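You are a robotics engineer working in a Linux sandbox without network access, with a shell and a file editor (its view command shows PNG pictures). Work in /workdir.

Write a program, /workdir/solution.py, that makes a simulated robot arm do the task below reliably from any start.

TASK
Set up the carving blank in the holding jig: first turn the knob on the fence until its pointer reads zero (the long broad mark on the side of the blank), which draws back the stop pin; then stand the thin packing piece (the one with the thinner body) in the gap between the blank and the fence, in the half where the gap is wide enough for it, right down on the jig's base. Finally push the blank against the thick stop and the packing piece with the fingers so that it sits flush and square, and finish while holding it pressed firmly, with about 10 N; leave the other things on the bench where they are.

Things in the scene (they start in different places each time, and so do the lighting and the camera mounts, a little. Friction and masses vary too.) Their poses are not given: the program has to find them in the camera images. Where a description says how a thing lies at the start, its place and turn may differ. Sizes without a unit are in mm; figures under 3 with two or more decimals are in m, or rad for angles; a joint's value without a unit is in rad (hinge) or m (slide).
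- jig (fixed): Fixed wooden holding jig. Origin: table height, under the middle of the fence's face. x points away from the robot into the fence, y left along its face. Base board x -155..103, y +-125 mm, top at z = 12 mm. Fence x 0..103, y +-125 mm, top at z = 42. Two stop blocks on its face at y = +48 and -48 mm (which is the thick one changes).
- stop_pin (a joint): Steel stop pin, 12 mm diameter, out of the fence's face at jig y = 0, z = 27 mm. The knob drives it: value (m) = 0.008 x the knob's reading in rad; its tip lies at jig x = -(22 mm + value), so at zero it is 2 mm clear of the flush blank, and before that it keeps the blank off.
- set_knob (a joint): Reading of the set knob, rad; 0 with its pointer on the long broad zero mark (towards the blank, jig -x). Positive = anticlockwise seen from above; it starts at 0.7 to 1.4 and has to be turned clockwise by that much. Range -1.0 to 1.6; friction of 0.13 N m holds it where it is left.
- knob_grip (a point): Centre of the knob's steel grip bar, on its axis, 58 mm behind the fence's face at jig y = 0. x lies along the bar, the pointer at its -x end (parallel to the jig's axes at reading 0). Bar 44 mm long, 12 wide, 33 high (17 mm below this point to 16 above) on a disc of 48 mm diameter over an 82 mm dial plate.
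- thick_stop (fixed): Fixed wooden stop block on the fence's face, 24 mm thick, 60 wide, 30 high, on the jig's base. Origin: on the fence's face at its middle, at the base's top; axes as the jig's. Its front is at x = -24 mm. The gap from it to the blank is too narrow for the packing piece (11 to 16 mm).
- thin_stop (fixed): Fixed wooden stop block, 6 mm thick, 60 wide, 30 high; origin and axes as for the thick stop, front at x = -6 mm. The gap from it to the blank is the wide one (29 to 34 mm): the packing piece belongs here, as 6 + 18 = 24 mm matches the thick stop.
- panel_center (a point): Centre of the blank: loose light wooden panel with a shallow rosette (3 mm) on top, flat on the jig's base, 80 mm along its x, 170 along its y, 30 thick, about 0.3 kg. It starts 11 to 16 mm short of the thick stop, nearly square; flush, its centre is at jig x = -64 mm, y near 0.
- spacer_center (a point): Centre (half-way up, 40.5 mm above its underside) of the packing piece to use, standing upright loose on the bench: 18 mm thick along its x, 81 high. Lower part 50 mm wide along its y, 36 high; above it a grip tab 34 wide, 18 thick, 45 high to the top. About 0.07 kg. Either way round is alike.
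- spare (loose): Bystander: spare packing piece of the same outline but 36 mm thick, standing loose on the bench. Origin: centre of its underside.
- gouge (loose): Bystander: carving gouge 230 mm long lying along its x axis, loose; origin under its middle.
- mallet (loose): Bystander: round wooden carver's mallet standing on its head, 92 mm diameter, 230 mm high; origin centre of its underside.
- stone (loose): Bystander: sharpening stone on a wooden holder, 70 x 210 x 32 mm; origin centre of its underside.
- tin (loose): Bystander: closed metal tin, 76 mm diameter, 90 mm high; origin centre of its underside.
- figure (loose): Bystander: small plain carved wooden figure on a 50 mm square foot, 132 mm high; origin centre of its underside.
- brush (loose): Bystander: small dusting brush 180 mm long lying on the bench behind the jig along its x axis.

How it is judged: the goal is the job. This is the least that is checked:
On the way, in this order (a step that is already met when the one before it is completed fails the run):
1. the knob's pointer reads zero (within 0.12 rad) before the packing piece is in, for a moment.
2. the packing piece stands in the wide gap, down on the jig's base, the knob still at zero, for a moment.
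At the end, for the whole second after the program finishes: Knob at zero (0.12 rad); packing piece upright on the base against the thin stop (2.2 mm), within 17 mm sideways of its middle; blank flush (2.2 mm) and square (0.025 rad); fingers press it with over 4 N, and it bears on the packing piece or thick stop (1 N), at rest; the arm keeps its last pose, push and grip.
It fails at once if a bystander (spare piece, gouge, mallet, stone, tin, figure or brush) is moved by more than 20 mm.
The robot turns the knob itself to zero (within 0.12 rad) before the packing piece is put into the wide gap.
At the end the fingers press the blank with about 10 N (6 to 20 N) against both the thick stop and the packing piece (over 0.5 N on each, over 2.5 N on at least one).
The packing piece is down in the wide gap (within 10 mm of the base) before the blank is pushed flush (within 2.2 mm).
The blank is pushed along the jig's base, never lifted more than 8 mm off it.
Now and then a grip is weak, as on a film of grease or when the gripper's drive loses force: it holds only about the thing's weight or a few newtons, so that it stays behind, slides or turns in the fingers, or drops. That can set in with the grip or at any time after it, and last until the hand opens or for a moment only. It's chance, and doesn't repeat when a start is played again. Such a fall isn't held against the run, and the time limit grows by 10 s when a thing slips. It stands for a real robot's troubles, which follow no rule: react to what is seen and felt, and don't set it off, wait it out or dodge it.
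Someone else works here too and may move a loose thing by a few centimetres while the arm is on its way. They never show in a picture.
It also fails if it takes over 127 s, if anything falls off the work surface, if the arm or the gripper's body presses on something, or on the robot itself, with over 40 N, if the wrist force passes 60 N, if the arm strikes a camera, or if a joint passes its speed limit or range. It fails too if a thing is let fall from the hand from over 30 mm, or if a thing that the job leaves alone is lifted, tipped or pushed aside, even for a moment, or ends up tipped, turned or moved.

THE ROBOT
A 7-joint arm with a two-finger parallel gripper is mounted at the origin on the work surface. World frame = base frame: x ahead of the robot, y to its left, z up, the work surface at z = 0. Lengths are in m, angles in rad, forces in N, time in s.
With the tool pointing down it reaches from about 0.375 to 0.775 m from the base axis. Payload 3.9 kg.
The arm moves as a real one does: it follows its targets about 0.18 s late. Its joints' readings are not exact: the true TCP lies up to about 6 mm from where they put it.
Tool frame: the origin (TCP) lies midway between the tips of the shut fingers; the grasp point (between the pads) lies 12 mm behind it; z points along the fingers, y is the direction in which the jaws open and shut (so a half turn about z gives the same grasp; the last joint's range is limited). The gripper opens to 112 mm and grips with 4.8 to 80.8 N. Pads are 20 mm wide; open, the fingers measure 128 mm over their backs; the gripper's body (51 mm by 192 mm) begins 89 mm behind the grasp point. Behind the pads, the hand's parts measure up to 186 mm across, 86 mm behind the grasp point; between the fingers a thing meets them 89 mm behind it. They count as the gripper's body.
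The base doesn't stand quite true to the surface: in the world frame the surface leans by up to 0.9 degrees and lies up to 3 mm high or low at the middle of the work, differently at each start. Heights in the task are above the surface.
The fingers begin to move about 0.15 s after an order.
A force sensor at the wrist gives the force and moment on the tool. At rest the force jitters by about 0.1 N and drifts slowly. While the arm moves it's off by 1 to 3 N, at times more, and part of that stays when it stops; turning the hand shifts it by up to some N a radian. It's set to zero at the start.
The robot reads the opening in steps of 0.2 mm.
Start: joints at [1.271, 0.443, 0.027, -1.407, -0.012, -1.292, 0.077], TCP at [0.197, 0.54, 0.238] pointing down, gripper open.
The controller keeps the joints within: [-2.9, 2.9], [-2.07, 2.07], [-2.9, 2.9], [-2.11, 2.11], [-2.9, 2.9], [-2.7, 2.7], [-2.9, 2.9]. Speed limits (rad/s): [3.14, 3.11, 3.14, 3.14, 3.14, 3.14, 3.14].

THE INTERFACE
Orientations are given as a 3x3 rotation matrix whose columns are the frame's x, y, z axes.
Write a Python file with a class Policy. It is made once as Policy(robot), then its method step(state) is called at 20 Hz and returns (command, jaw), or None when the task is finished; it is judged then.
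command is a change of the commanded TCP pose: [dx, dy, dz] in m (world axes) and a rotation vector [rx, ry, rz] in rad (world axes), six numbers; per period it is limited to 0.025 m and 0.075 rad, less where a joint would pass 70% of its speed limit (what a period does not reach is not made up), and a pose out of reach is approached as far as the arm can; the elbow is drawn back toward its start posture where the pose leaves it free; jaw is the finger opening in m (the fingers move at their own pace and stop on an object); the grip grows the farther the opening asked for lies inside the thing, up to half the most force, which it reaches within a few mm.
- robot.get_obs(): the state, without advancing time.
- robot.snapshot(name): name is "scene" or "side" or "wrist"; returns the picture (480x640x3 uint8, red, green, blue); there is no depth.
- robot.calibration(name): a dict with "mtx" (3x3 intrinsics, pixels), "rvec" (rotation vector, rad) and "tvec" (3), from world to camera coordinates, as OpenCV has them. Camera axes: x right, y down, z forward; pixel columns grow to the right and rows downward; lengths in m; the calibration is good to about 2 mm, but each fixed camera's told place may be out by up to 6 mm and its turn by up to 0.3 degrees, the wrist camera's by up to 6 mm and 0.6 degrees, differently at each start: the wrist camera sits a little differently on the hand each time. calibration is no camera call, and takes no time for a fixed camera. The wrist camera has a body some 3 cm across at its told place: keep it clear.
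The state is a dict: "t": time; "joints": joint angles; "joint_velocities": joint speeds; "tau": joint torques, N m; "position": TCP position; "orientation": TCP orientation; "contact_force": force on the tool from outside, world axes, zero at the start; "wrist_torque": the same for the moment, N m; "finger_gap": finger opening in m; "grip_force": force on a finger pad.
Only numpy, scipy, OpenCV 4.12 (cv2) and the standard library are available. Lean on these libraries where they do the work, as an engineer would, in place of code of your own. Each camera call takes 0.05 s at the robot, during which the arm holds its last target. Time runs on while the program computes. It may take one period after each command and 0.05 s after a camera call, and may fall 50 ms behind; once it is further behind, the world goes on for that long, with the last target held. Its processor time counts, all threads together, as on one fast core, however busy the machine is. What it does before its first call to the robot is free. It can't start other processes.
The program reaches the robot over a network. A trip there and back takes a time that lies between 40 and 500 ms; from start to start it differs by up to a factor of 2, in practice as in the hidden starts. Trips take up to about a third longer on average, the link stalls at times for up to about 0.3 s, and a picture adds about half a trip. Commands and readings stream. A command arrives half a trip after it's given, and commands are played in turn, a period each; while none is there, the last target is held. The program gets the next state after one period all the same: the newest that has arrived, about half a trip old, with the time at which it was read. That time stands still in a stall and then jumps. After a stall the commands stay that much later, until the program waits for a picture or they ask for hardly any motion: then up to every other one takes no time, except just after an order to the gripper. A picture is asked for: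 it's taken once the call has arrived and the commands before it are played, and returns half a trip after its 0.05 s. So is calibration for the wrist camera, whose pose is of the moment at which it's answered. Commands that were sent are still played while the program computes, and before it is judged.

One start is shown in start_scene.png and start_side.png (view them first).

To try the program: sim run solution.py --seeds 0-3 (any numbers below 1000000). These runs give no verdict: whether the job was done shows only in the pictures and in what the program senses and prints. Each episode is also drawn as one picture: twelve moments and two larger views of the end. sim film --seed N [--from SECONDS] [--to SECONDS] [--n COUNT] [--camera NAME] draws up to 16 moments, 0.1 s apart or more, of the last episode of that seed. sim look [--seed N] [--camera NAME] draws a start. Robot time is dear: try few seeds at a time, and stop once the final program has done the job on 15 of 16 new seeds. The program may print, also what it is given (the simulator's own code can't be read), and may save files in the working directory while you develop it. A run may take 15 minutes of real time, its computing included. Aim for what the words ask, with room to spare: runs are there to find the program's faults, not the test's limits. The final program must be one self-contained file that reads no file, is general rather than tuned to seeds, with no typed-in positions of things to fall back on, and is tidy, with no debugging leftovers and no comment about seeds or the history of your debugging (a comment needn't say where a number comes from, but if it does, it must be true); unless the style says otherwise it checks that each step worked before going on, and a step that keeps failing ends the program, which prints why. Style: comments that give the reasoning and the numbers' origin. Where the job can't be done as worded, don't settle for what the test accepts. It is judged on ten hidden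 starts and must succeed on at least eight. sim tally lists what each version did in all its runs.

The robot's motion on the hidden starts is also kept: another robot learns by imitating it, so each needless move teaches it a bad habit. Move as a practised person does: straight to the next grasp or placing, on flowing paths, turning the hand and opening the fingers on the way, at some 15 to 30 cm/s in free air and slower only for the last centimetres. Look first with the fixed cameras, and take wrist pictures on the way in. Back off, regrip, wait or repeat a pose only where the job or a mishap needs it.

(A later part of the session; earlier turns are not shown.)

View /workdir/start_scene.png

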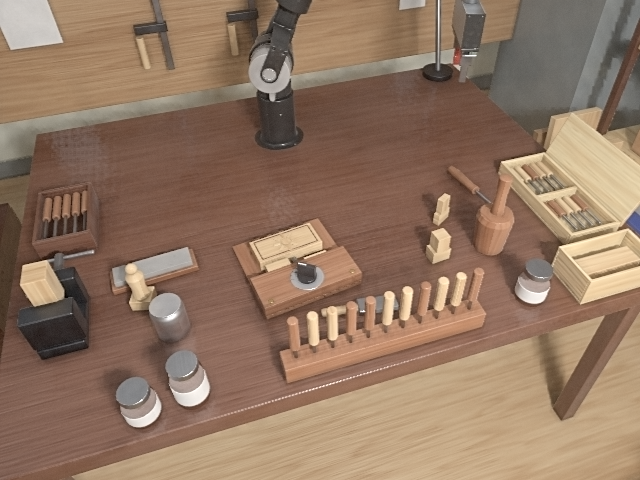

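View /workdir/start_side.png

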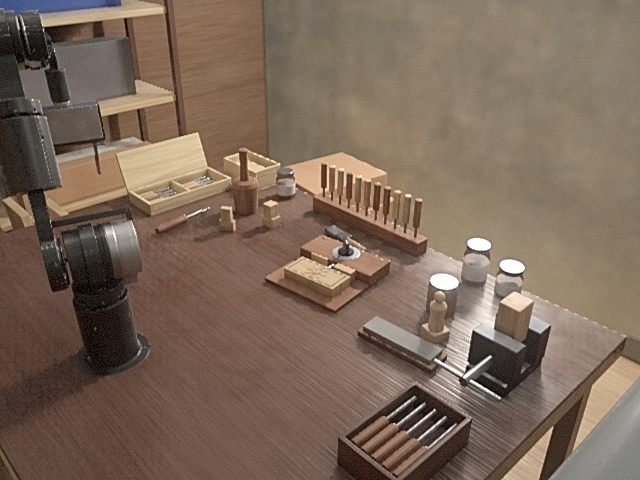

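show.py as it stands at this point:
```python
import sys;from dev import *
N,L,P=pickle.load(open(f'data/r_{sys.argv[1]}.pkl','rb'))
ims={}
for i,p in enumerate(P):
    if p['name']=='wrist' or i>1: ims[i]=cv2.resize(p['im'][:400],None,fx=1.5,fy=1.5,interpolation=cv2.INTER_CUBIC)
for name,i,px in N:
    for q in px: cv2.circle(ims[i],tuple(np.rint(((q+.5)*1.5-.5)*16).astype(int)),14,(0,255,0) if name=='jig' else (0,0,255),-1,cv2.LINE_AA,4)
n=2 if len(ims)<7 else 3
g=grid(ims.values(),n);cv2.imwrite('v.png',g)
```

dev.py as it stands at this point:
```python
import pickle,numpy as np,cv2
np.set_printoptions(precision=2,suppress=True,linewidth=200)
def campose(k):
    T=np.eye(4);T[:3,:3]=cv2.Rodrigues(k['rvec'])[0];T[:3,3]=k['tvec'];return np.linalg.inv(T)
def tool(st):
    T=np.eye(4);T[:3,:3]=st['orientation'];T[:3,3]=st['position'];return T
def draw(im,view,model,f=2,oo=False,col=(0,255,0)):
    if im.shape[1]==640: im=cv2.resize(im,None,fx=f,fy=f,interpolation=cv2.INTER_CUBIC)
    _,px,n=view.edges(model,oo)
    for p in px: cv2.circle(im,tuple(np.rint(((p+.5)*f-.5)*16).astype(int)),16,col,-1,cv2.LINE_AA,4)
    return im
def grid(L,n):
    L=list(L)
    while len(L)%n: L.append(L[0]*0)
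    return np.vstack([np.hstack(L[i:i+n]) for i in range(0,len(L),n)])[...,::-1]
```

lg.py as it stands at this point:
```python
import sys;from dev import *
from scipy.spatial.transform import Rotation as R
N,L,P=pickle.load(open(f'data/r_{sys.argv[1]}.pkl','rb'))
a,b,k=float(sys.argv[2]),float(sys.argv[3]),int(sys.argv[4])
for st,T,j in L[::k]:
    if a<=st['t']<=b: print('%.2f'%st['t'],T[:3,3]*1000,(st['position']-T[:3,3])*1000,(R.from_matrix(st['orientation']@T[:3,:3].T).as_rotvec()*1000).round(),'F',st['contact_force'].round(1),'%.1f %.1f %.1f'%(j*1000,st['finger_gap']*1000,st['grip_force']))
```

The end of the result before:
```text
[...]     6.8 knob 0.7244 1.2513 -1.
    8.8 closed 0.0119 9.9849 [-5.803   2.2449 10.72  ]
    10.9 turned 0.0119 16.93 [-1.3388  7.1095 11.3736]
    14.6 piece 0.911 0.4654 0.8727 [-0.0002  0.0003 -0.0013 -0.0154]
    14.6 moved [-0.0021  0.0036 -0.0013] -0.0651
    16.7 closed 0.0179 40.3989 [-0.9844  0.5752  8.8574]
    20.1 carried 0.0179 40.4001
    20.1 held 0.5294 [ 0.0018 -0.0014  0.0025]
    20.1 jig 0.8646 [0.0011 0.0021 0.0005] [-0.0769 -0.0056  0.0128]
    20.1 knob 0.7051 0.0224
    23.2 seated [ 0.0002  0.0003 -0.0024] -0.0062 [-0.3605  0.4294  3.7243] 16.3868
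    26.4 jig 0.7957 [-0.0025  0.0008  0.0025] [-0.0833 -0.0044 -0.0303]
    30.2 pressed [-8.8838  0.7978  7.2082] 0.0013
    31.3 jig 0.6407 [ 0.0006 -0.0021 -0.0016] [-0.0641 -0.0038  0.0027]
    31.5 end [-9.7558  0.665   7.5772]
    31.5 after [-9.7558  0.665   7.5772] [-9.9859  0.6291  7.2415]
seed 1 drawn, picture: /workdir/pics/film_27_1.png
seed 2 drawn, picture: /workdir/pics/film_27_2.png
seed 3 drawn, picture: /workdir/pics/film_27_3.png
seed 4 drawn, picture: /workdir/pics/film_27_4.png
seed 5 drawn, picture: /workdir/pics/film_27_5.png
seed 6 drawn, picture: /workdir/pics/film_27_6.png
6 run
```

```bash
cd /workdir; python3 show.py 6; cp v.png v2.png; python3 show.py 2; cat > pk.py <<'E'
import sys;from dev import *
for s in sys.argv[1:]:
    N,L,P=pickle.load(open(f'data/r_{s}.pkl','rb'))
    t=np.array([l[0]['t'] for l in L]);F=np.array([l[0]['contact_force'] for l in L]);n=np.linalg.norm(F,axis=1)
    from scipy.ndimage import maximum_filter1d as mf
    print(s,[(round(t[i],1),F[i].round().tolist()) for i in np.flatnonzero((n==mf(n,41))&(n>14))])
E
python3 pk.py 1 2 3 4 5 6; python3 lg.py 6 22.5 25.5 2;python3 lg.py 2 13.8 16 2
```

View /workdir/v.png

View /workdir/v2.png

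```text
1 [(np.float64(7.8), [-12.0, 4.0, 29.0]), (np.float64(9.2), [-9.0, 6.0, 31.0]), (np.float64(19.6), [-2.0, 2.0, 17.0]), (np.float64(24.8), [-13.0, -0.0, 12.0])]
2 [(np.float64(7.9), [-10.0, 7.0, 27.0]), (np.float64(9.9), [-2.0, -1.0, 14.0]), (np.float64(14.6), [-8.0, -1.0, 36.0]), (np.float64(27.3), [-14.0, 3.0, 13.0])]
3 [(np.float64(8.1), [-12.0, 3.0, 20.0]), (np.float64(9.7), [-12.0, 5.0, 35.0]), (np.float64(19.8), [-3.0, 4.0, 19.0]), (np.float64(25.0), [-14.0, 2.0, 15.0])]
4 [(np.float64(7.7), [-12.0, 6.0, 30.0]), (np.float64(9.2), [-7.0, 6.0, 32.0]), (np.float64(19.4), [-8.0, 5.0, 39.0])]
5 [(np.float64(8.1), [-14.0, 4.0, 29.0]), (np.float64(9.7), [-9.0, 5.0, 36.0]), (np.float64(20.0), [-3.0, 1.0, 18.0]), (np.float64(25.4), [-12.0, 1.0, 12.0])]
6 [(np.float64(9.2), [-11.0, 5.0, 35.0]), (np.float64(11.1), [-8.0, 6.0, 35.0]), (np.float64(11.1), [-8.0, 6.0, 35.0]), (np.float64(11.1), [-8.0, 6.0, 35.0]), (np.float64(16.8), [-6.0, -2.0, 28.0]), (np.float64(24.2), [-30.0, 8.0, 51.0])]
22.52 [ 553.08 -146.39   47.01] [0.18 0.31 3.91] [-1.  0. -0.] F [-0.7 -1.3 -0.3] 17.6 17.9 16.6
22.59 [ 553.08 -146.39   46.61] [0.18 0.29 4.04] [-1.  0. -0.] F [-0.6 -1.3 -0.4] 17.6 17.9 16.6
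22.68 [ 553.08 -146.39   46.21] [0.14 0.27 4.09] [-1.  0. -0.] F [-0.5 -1.1 -0.4] 17.6 17.9 16.6
22.77 [ 553.08 -146.39   45.81] [0.13 0.28 4.09] [-1.  0. -0.] F [-0.6 -1.4 -0.4] 17.6 17.9 16.6
22.94 [ 553.08 -146.39   45.41] [0.14 0.29 3.83] [-1.  0. -0.] F [-0.6 -1.2 -0.4] 17.6 17.9 16.6
23.04 [ 553.08 -146.39   45.01] [0.15 0.31 3.84] [-1.  0. -0.] F [-0.4 -1.4 -0.3] 17.6 17.9 16.6
23.17 [ 553.08 -146.39   44.61] [0.18 0.27 3.8 ] [-1.  0. -0.] F [-0.6 -1.4 -0.3] 17.6 17.9 16.6
23.25 [ 553.08 -146.39   48.19] [0.22 0.34 0.  ] [-1.  0. -0.] F [-0.8 -0.5  3.6] 40.0 17.9 16.4
23.32 [ 553.08 -146.39   48.19] [ 0.27  0.41 -0.09] [-1.  0.  0.] F [-0.7  0.   7.3] 40.0 17.9 16.0
23.43 [ 553.08 -146.39   48.46] [ 0.56  0.32 -0.46] [-2. -0.  0.] F [-1.8  0.4 11.7] 40.0 17.9 16.1
23.49 [ 553.08 -146.39   52.76] [ 0.69  0.32 -4.83] [-2. -0.  0.] F [-1.9  0.9 14.1] 40.0 17.9 16.1
23.57 [ 553.06 -146.38   66.71] [  0.75   0.37 -18.87] [-2. -0.  0.] F [-3.   1.8 20.1] 40.0 17.9 16.2
23.67 [ 552.43 -146.09   88.36] [  1.42   0.1  -40.59] [-2.  0. -9.] F [-4.7  3.  27.4] 40.0 17.9 16.2
23.87 [ 549.4  -144.72  106.16] [  4.52  -1.32 -58.57] [ -2.   1. -51.] F [-5.8  3.8 34.6] 0.0 17.9 16.2
23.96 [ 543.04 -141.85  113.35] [ 10.92  -4.22 -65.82] [  -2.    1. -141.] F [-7.1  4.3 36.3] 0.0 17.9 16.4
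24.04 [ 534.57 -138.02  113.67] [ 17.75  -8.11 -66.74] [  -1.    4. -260.] F [-14.9   4.4  36.1] 0.0 22.1 17.9
24.16 [ 525.7  -134.02  112.66] [ 20.26 -11.87 -65.46] [  -2.   21. -386.] F [-30.1   7.7  50.7] 0.0 35.0 25.0
24.26 [ 516.82 -130.01  111.64] [ 27.11 -15.77 -64.04] [  -4.   25. -512.] F [-24.6   3.9  22.3] 0.0 39.2 11.0
24.36 [ 507.95 -126.    110.62] [ 40.64 -19.53 -60.13] [  -2.   13. -636.] F [ 0.4 -1.3 -1.7] 0.0 39.9 0.0
24.46 [ 499.08 -121.99  109.6 ] [ 50.21 -23.21 -44.78] [  -3.   12. -758.] F [-1.3 -1.3 -1. ] 0.0 39.9 0.0
24.56 [ 490.2  -117.98  108.59] [ 59.19 -27.14 -24.61] [  -2.    8. -863.] F [-0.5 -1.2  1. ] 0.0 39.9 0.0
24.67 [ 481.33 -113.97  107.57] [ 66.78 -29.83  -6.83] [  -1.    2. -928.] F [ 0.  -0.7  0.8] 0.0 33.2 0.0
24.76 [ 472.46 -109.96  106.55] [ 71.85 -31.52   1.6 ] [   1.   -3. -970.] F [-0.  -1.9  0.8] 0.0 22.3 0.0
24.86 [ 463.58 -105.95  105.54] [ 70.37 -31.35   4.52] [  -1.    4. -986.] F [-0.8 -1.   0.2] 0.0 9.9 0.0
24.97 [ 454.81 -101.99  104.53] [ 69.49 -31.07   5.38] [  -1.    6. -980.] F [ 0.7 -1.8  0. ] 0.0 1.2 0.0
25.04 [447.35 -98.62 103.68] [ 70.35 -31.42   5.75] [  -1.    6. -993.] F [-0.3 -1.5  0.1] 0.0 0.5 0.0
25.16 [442.98 -96.65 103.17] [ 64.42 -28.72   5.27] [  -1.    6. -909.] F [ 0.7 -0.3 -0.2] 0.0 0.5 0.0
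25.26 [441.65 -96.05 103.02] [ 56.88 -25.31   4.5 ] [  -0.    6. -803.] F [ 0.5 -1.3  0.4] 0.0 0.5 0.0
25.31 [441.57 -96.01 103.01] [ 52.54 -23.34   4.07] [  -0.    5. -742.] F [ 0.7 -1.4  0.9] 0.0 0.5 0.0
25.45 [441.57 -96.01 103.01] [ 40.55 -17.87   2.91] [   0.    5. -575.] F [ 0.4 -0.7  0.7] 0.0 0.5 0.0
13.86 [612.45 288.57  36.65] [-4.95  9.77 62.36] [  4.  -2. -15.] F [ 0.1 -0.6 -0.5] 50.0 50.1 0.0
13.93 [612.45 288.57  34.27] [-1.05  6.14 56.6 ] [  5.  -3. -10.] F [ 0.9 -0.1  0.6] 50.0 50.1 0.0
14.07 [612.45 288.57  34.07] [ 0.49  1.94 38.68] [ 3. -1. -4.] F [ 0.5 -0.1  0.3] 50.0 50.1 0.0
14.15 [612.45 288.57  34.07] [ 1.12 -0.23 27.2 ] [ 2. -1. -4.] F [ 0.6 -0.1  0.2] 10.0 50.1 0.0
14.26 [612.45 288.57  34.07] [ 1.98 -3.03 14.18] [ 1. -0. -6.] F [ 0.   0.1 -0.1] 10.0 50.1 0.1
14.35 [612.45 288.57  34.07] [ 1.98 -3.54  6.83] [-1. -0. -4.] F [-7.7  0.1 28.7] 10.0 50.1 17.1
14.46 [612.45 288.57  34.07] [ 2.28 -3.39  6.46] [-3. -3. -3.] F [-7.  -1.6 31.5] 10.0 49.8 15.7
14.55 [612.45 288.57  34.07] [ 2.9  -3.04  6.33] [-2. -5. -3.] F [-7.9 -1.4 36.3] 10.0 49.8 18.2
14.62 [612.45 288.57  34.07] [ 4.44 -3.25  6.23] [ -1. -10.  -2.] F [ 0.6 -2.7 31.3] 10.0 45.6 16.7
14.73 [612.45 288.57  34.07] [ 7.34 -4.4   6.09] [ -1. -17.  -2.] F [ 5.9 -2.5 29.7] 10.0 33.5 16.5
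14.82 [612.45 288.57  34.07] [ 7.71 -4.81  6.16] [ -1. -17.  -2.] F [ 6.1 -2.6 30.1] 10.0 23.3 17.1
14.95 [612.45 288.57  35.57] [ 7.36 -4.57  4.64] [ -1. -16.  -2.] F [ 4.3 -2.7 31.7] 10.0 18.6 52.9
15.05 [612.45 288.57  44.24] [ 7.36 -4.57 -4.03] [ -1. -16.  -2.] F [ 4.5 -2.6 31.7] 10.0 18.6 52.9
15.12 [612.45 288.57  63.57] [  7.36  -4.58 -23.36] [ -1. -16.  -2.] F [ 4.4 -2.7 31.7] 10.0 18.6 52.9
15.22 [612.44 288.34  89.84] [  7.37  -4.35 -49.63] [ -1. -16.  -2.] F [ 4.5 -2.7 31.6] 10.0 18.6 52.9
15.35 [612.14 284.45 113.88] [  7.65  -0.47 -73.66] [ -1. -16.  -3.] F [ 4.3 -2.7 30.2] 10.0 18.6 52.6
15.46 [611.15 271.25 128.47] [  8.56  12.87 -88.09] [ -0. -16.  -5.] F [ 4.2 -3.  22.4] 10.0 18.6 49.7
15.56 [609.43 248.24 133.08] [  6.51  36.37 -92.06] [-1. -5. -8.] F [1.5 0.2 3. ] 10.0 18.6 40.4
15.63 [607.36 220.76 133.15] [  3.17  63.05 -87.52] [ -5.   9. -11.] F [-1.2 -0.2 -2.8] 10.0 18.6 38.7
15.71 [605.27 192.85 132.77] [  4.83  90.74 -73.69] [ -7.  12. -14.] F [ 0.2  0.3 -1.2] 10.0 18.6 38.7
15.83 [603.17 164.93 132.39] [  7.77 118.33 -43.59] [ -6.   8. -14.] F [0.3 0.3 0.6] 10.0 18.6 38.7
15.96 [601.07 137.01 132.01] [  8.59 140.4  -18.93] [-1.  5. -8.] F [0.6 1.5 0.4] 10.0 18.6 38.7
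```

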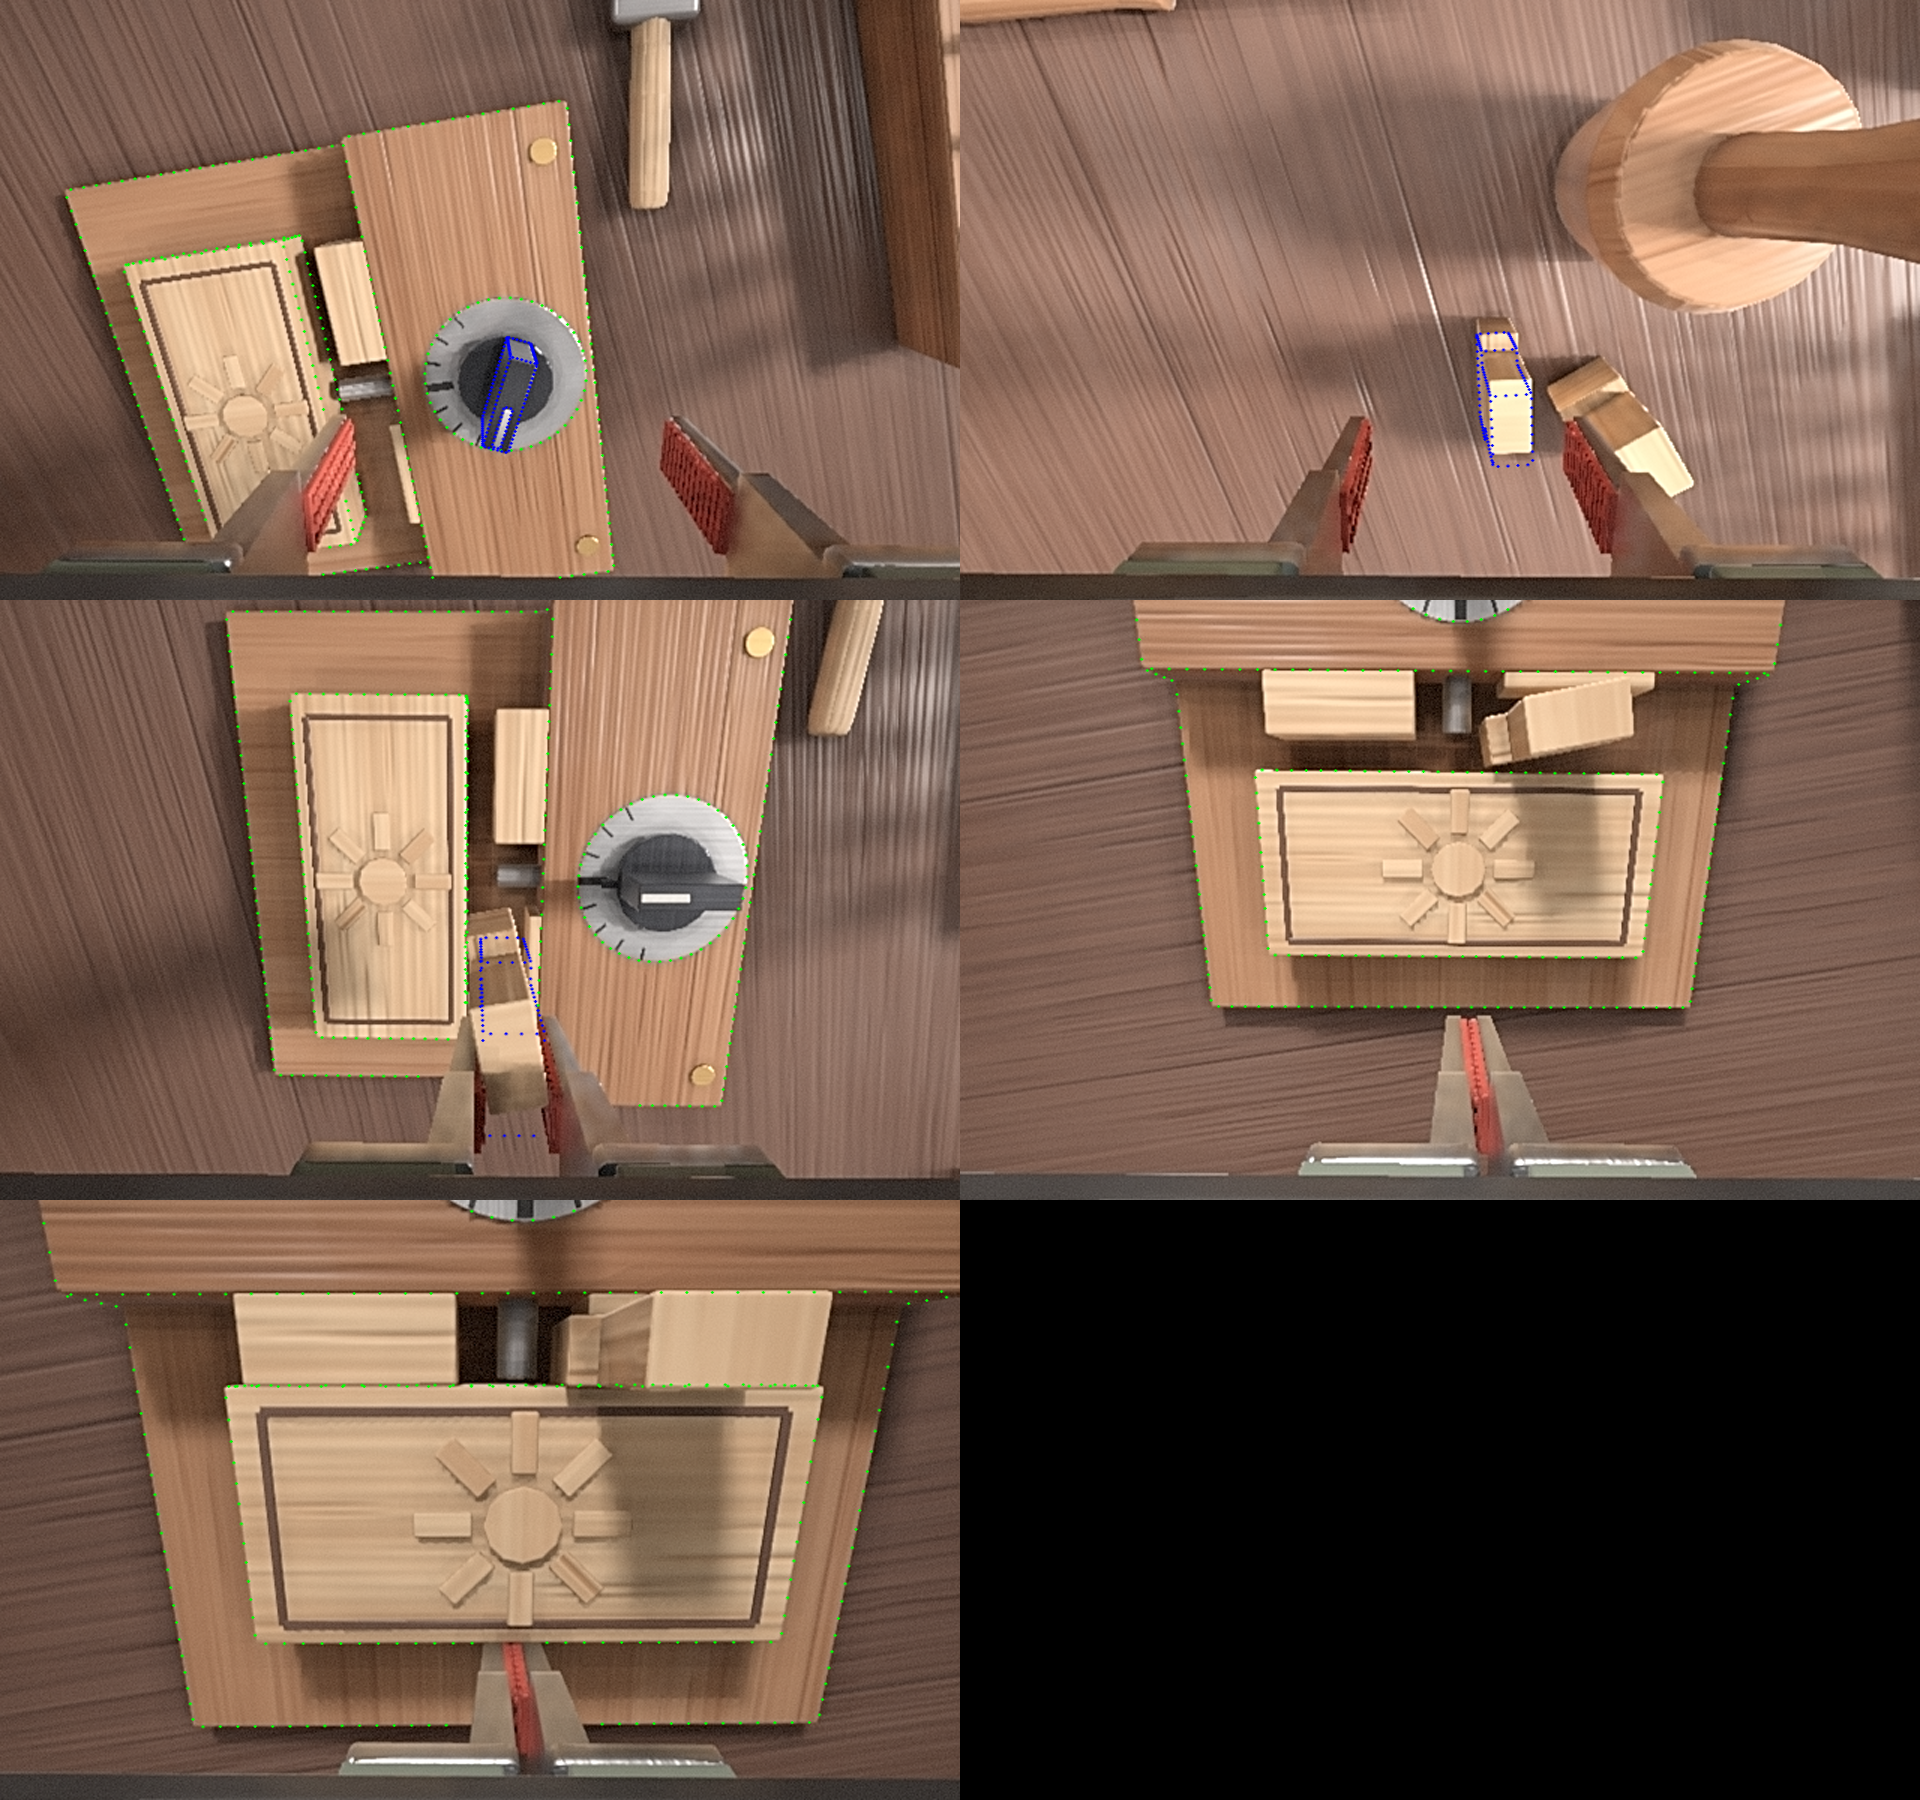

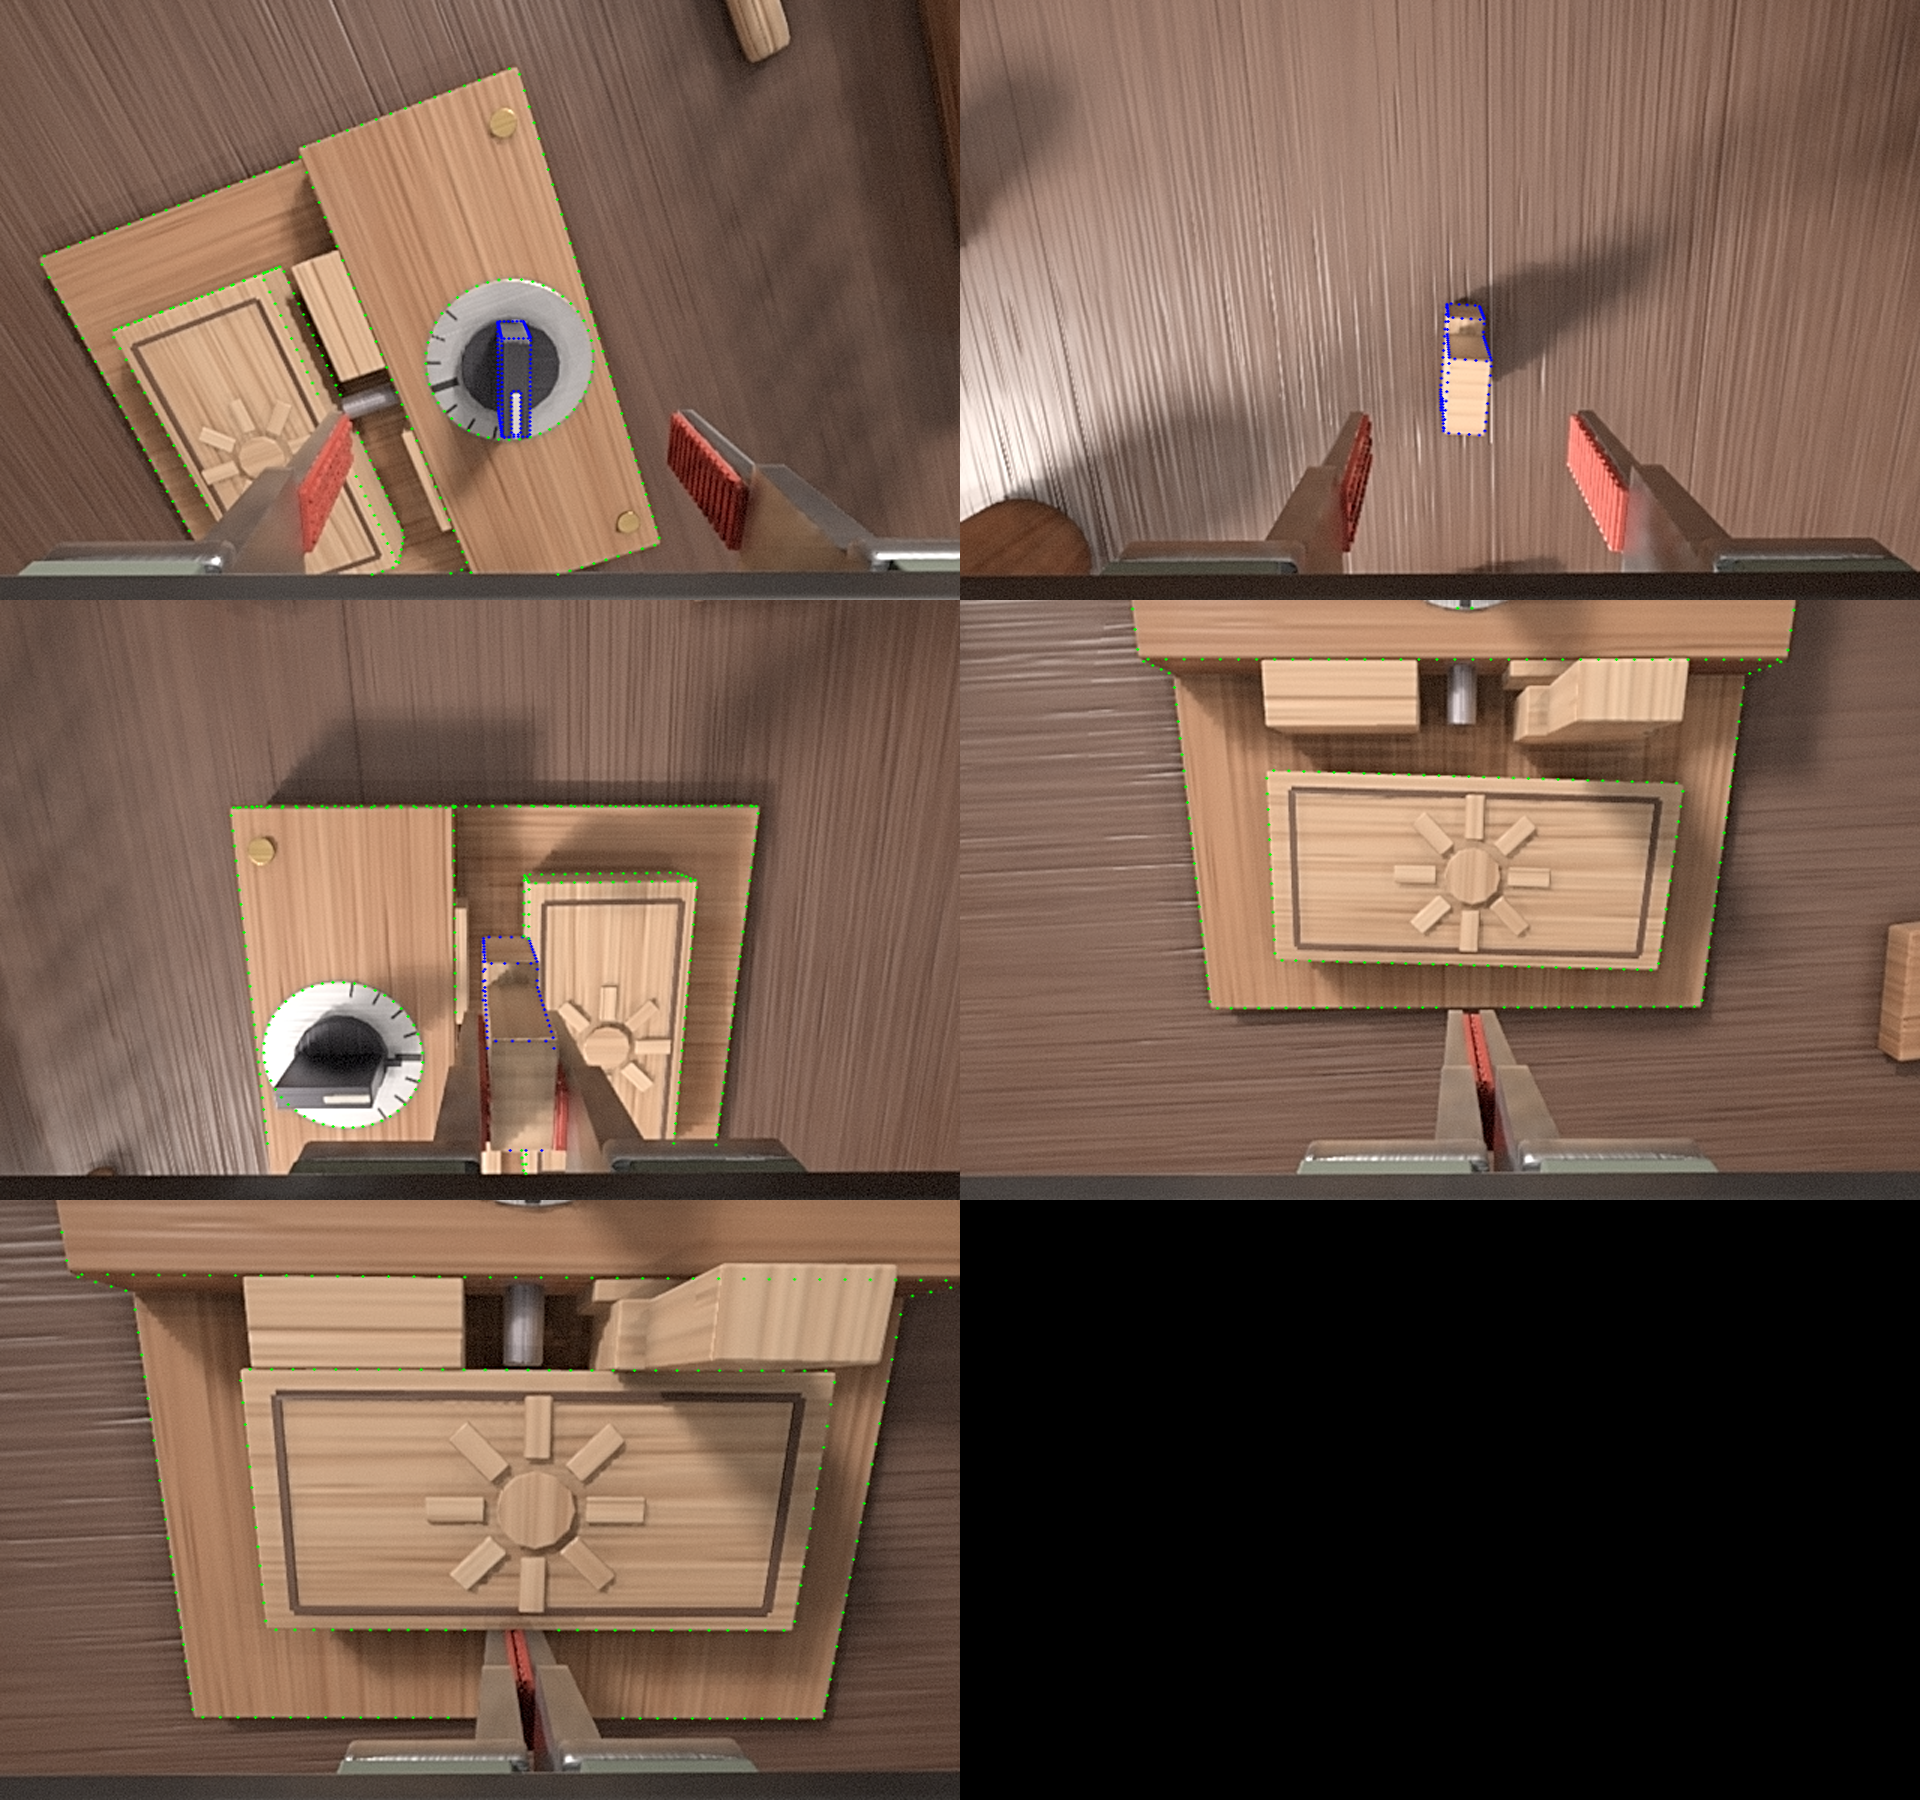

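```bash
cd /workdir; sim film --seed 2 --from 10.6 --to 12.8 --n 12 --camera side; sim film --seed 2 --from 10.6 --to 12.8 --n 12 --camera wrist; cat > a.py <<'E'
from dev import *
N,L,P=pickle.load(open('data/r_2.pkl','rb'))
for st,T,j in L[::2]:
    if 10<st['t']<13.2: print('%.2f'%st['t'],st['position']*1000,st['contact_force'].round(1),st['finger_gap'])
E
python3 a.py
```

```text
picture: /workdir/pics/part_0_2.png
picture: /workdir/pics/part_1_2.png
10.03 [ 665.61 -142.75   54.86] [ 1.6 -2.6  6.7] 0.012152000000000001
10.13 [ 663.53 -141.47   52.54] [-0.5 -0.3 -0.6] 0.021576
10.23 [ 663.22 -141.64   53.21] [-0.6 -0.5 -0.2] 0.033728
10.33 [ 664.24 -142.25   56.1 ] [-0.3 -0.3 -0.5] 0.046128
10.42 [ 664.24 -142.62   60.23] [-0.4 -0.3 -0.2] 0.056048
10.52 [ 661.68 -142.42   67.9 ] [-0.6 -0.  -1.1] 0.05952
10.62 [ 662.18 -141.6    79.95] [ 0.1 -0.6 -0.3] 0.060016
10.72 [ 662.74 -137.77   92.96] [-1.  -0.9 -0.2] 0.060264000000000005
10.83 [ 662.55 -124.14  102.38] [-0.1 -2.6  1. ] 0.067952
10.93 [656.59 -99.22 105.1 ] [-1.  -0.7  0.6] 0.069688
10.97 [654.72 -87.72 105.84] [-0.2  0.2  0.5] 0.069936
11.13 [648.58 -44.28 108.38] [-0.7 -0.  -0. ] 0.069936
11.22 [645.11 -21.33 109.46] [-0.2 -0.1  0.8] 0.069936
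11.32 [640.87   6.21 110.64] [-0.9 -0.3  0.1] 0.069936
11.43 [635.91  38.39 111.96] [0.5 0.4 0.3] 0.069936
11.50 [633.08  56.75 112.71] [-0.6 -0.1 -0.4] 0.069936
11.57 [629.92  77.4  113.56] [ 0.4 -0.7 -0.2] 0.069936
11.70 [625.39 112.09 114.98] [-0.1  0.3 -0.1] 0.069936
11.83 [620.2  149.19 115.82] [ 0.4 -1.1  0.5] 0.069936
11.93 [613.67 176.11 116.26] [ 0.1 -0.4  0.6] 0.069936
11.97 [611.9  187.61 117.45] [0.3 0.1 0.3] 0.069936
12.12 [606.8  229.28 123.39] [ 0.7 -0.4 -0.7] 0.069936
12.19 [604.1  247.56 124.64] [ 0.8 -0.7  0.5] 0.069936
12.32 [598.7  280.6  125.81] [0.1 0.9 0.2] 0.069936
13.06 [594.41 310.31 121.19] [ 0.1 -0.1  0.1] 0.069936
13.16 [594.36 310.34 121.14] [-0.1 -0.1  0. ] 0.069936
```

View /workdir/pics/part_0_2.png

View /workdir/pics/part_1_2.png

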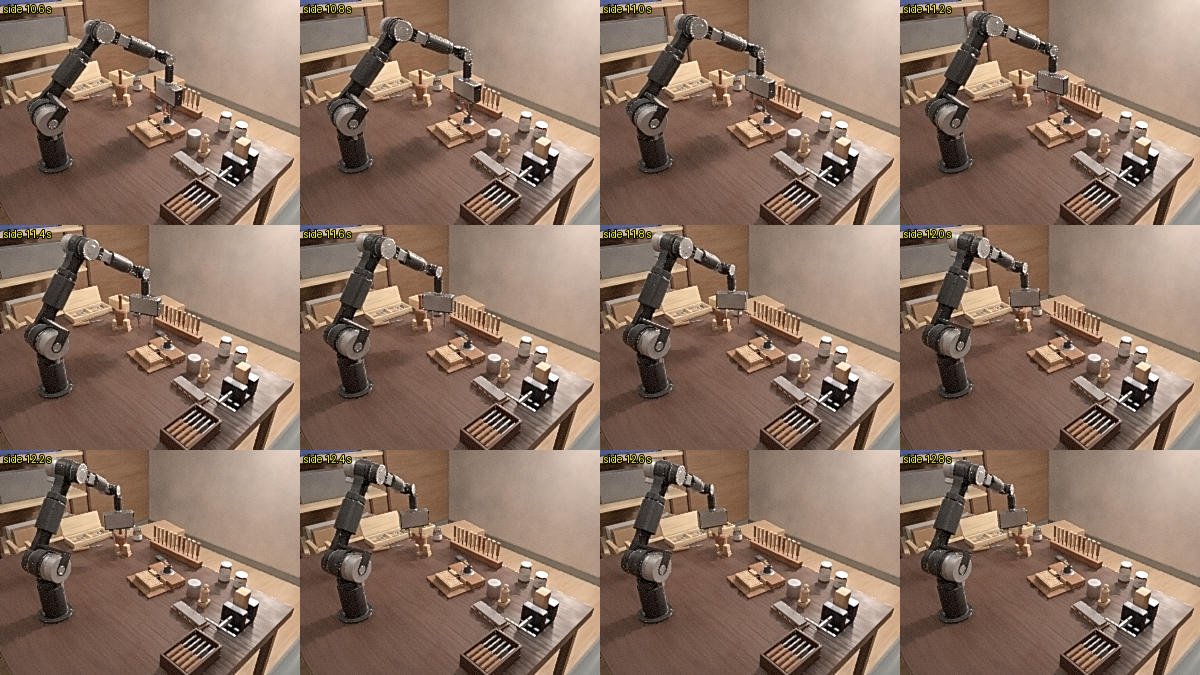

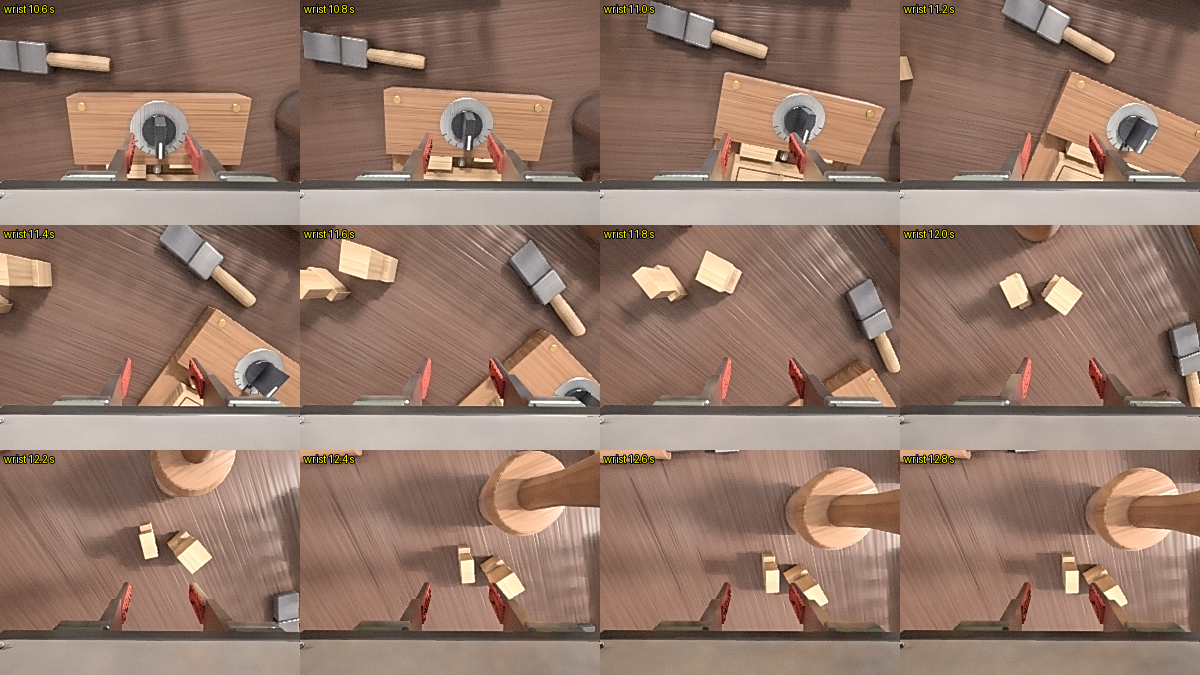

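```bash
cd /workdir; cat > a.py <<'E'
from dev import *
A=[];B=[]
for s in range(1,7):
    N,L,P=pickle.load(open(f'data/r_{s}.pkl','rb'))
    for name,i,px in N:
        if name in('piece','held'):
            im=cv2.resize(P[i]['im'],None,fx=3,fy=3,interpolation=cv2.INTER_CUBIC)
            for q in px: cv2.circle(im,tuple(np.rint(((q+.5)*3-.5)*16).astype(int)),20,(0,0,255),-1,cv2.LINE_AA,4)
            c=int(px[:,0].mean()*3)
            (A if name=='piece' else B).append(im[520:1160,c-150:c+150])
cv2.imwrite('v.png',grid(A+B,6))
E
python3 a.py; python3 lg.py 5 13.8 16 2;  python3 lg.py 1 13.8 17.5 3
```

View /workdir/v.png

```text
13.84 [468.91 327.44  42.99] [ 0.86  1.66 52.95] [ 2. -1. -4.] F [ 0.  -0.5  0.5] 10.0 50.1 0.0
13.96 [468.91 327.44  42.99] [ 0.54  0.69 36.59] [ 1. -0. -2.] F [ 0.3 -0.   0.2] 10.0 50.1 0.0
14.05 [468.91 327.44  42.99] [ 0.3   0.41 24.16] [ 1.  0. -1.] F [ 0.2 -0.3 -0.7] 10.0 50.1 0.0
14.11 [468.91 327.44  42.99] [ 0.11  0.32 17.07] [ 1.  1. -0.] F [-0.5  0.2 -0.3] 10.0 50.1 0.0
14.19 [468.91 327.44  42.99] [-0.13  0.2   9.04] [ 0.  1. -0.] F [-0.   0.3 -0.3] 10.0 50.1 0.0
14.37 [468.91 327.44  42.99] [-0.05  0.26  1.81] [1. 0. 0.] F [ 0.  -0.3 -0.3] 10.0 50.1 0.0
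14.47 [468.91 327.44  42.99] [0.06 0.29 1.13] [ 1. -0.  0.] F [ 0.1 -0.3 -0.1] 10.0 47.4 0.0
14.57 [468.91 327.44  42.99] [-0.2   0.05  0.8 ] [ 1. -0.  0.] F [ 0.1 -0.  -0.1] 10.0 36.5 0.0
14.63 [468.91 327.44  42.99] [-0.45 -0.18  0.57] [1. 0. 0.] F [ 0.2 -0.1  0.1] 10.0 28.3 0.0
14.73 [468.91 327.44  43.26] [-0.83 -0.5  -0.03] [0. 1. 0.] F [0.6 0.6 2.3] 10.0 17.9 40.4
14.86 [468.91 327.44  47.56] [-0.96 -0.6  -4.33] [0. 1. 0.] F [0.3 0.1 3.3] 10.0 17.9 40.4
14.97 [468.91 327.44  61.56] [ -0.68  -0.52 -18.35] [ 0.  0. -0.] F [-0.7 -0.6  3.9] 10.0 17.9 40.4
15.06 [468.91 327.44  85.26] [ -0.37  -0.21 -42.02] [ 1.  0. -0.] F [-0.7 -0.5  2.9] 10.0 17.9 40.4
15.17 [469.31 326.17 111.6 ] [ -0.49   1.27 -68.37] [ 1. -0. -1.] F [-0.3 -0.6  2. ] 10.0 17.9 40.4
15.26 [471.71 318.51 131.16] [ -2.77   9.12 -87.9 ] [ 1. -0. -5.] F [-0.4 -0.4  0.7] 10.0 17.9 40.4
15.26 [477.26 300.81 139.69] [ -8.32  26.82 -96.43] [  1.  -0. -16.] F [-0.4 -0.4  0.7] 10.0 17.9 40.4
15.45 [485.06 275.94 140.33] [-16.51  51.72 -95.56] [ -0.   2. -30.] F [ 0.2 -0.1 -1.8] 10.0 17.9 40.4
15.53 [493.42 249.29 139.01] [-26.21  77.29 -87.89] [ -4.   7. -46.] F [-0.7  0.3 -2.8] 10.0 17.9 40.4
15.65 [501.79 222.6  137.65] [-33.43 104.68 -66.79] [ -2.   5. -61.] F [ 0.5 -0.5 -0.8] 10.0 17.9 40.4
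15.77 [510.16 195.92 136.29] [-41.79 131.28 -42.93] [ -2.   5. -74.] F [-0.1 -0.3 -1.5] 10.0 17.9 40.4
15.85 [518.53 169.23 134.93] [-50.06 157.18 -24.23] [ -1.   3. -82.] F [ 0.3  0.2 -0.3] 10.0 17.9 40.4
15.95 [526.9  142.55 133.57] [-55.57 175.46  -6.85] [  1.   2. -87.] F [-0.9  1.3  0.1] 10.0 17.9 40.4
13.82 [499.9  311.69  40.18] [-0.18 -0.02  0.75] [ 1. -0.  0.] F [ 0.4  0.1 -0.1] 10.0 28.3 0.0
13.96 [499.9  311.69  41.68] [-0.55 -0.26 -1.08] [1. 0. 0.] F [0.5 0.9 4.5] 10.0 17.9 40.3
14.07 [499.9  311.69  58.75] [ -0.65  -0.31 -18.12] [1. 0. 0.] F [1.3 1.4 6.3] 10.0 17.9 40.3
14.26 [499.95 311.46  95.95] [ -0.68  -0.1  -55.31] [ 1. -0.  0.] F [0.9 0.9 6.2] 10.0 17.9 40.3
14.41 [501.65 302.49 128.51] [ -2.53   8.81 -87.86] [ 1.  0. -8.] F [-0.1  0.1 -1. ] 10.0 17.9 40.3
14.53 [507.43 271.97 138.45] [ -9.39  38.87 -95.46] [ -2.   6. -34.] F [-0.   0.4 -2.5] 10.0 17.9 40.3
14.71 [515.17 231.16 137.57] [-16.87  79.64 -66.12] [ -4.   8. -69.] F [ 0.2  0.5 -1.3] 10.0 17.9 40.3
14.86 [522.99 189.92 136.24] [-24.27 120.46 -29.82] [ -1.   4. -94.] F [0.1 1.1 0.9] 10.0 17.9 40.3
15.01 [530.8  148.68 134.9 ] [-27.5  145.8   -5.76] [   3.    0. -108.] F [0.  0.8 0.8] 10.0 17.9 24.4
15.12 [538.62 107.43 133.56] [-28.31 161.49   2.16] [   4.   -2. -121.] F [ 0.2  0.6 -0.4] 10.0 17.9 22.8
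15.31 [546.44  66.19 132.22] [-28.24 152.46   3.72] [  -1.    4. -117.] F [-0.1  0.7 -1.6] 10.0 17.9 22.8
15.41 [554.26  24.94 130.89] [-30.54 166.35   4.42] [  -1.    4. -130.] F [ 0.8  0.1 -0.2] 10.0 17.9 22.8
15.62 [562.08 -16.3  129.55] [-27.02 150.42   4.03] [  -0.    4. -116.] F [-0.   0.2 -0.7] 10.0 17.9 22.8
15.77 [569.89 -57.55 128.21] [-26.97 151.97   4.77] [   1.    3. -117.] F [ 0.6  1.2 -2. ] 10.0 17.9 22.8
15.90 [577.06 -95.38 126.99] [-29.37 155.81   6.09] [   1.    3. -121.] F [-0.2  0.4 -1.8] 10.0 17.9 22.8
16.05 [ 580.77 -114.91  126.35] [-24.52 136.54   6.73] [   2.   -2. -103.] F [-0.   0.3 -1.2] 10.0 17.9 22.8
16.20 [ 581.25 -117.46  126.27] [-16.1   97.89   5.6 ] [  2.  -5. -73.] F [-0.5  0.9 -0.7] 10.0 17.9 22.8
16.37 [ 581.25 -117.46  126.27] [-7.99 51.51  4.22] [  2.  -4. -41.] F [ 0.2  0.1 -0.9] 10.0 17.9 22.8
17.14 [ 581.43 -117.49  125.54] [0.02 0.76 1.49] [ 2. -0.  0.] F [ 0.3  0.5 -0.8] 17.6 17.9 22.8
17.29 [ 583.5  -117.86  117.27] [-2.05  0.82  9.69] [2. 0. 0.] F [ 0.4  0.4 -0.8] 17.6 17.9 22.8
17.44 [ 587.05 -118.5    99.02] [-5.62  1.38 27.92] [4. 1. 1.] F [ 0.3  0.5 -0.6] 17.6 17.9 22.8
```

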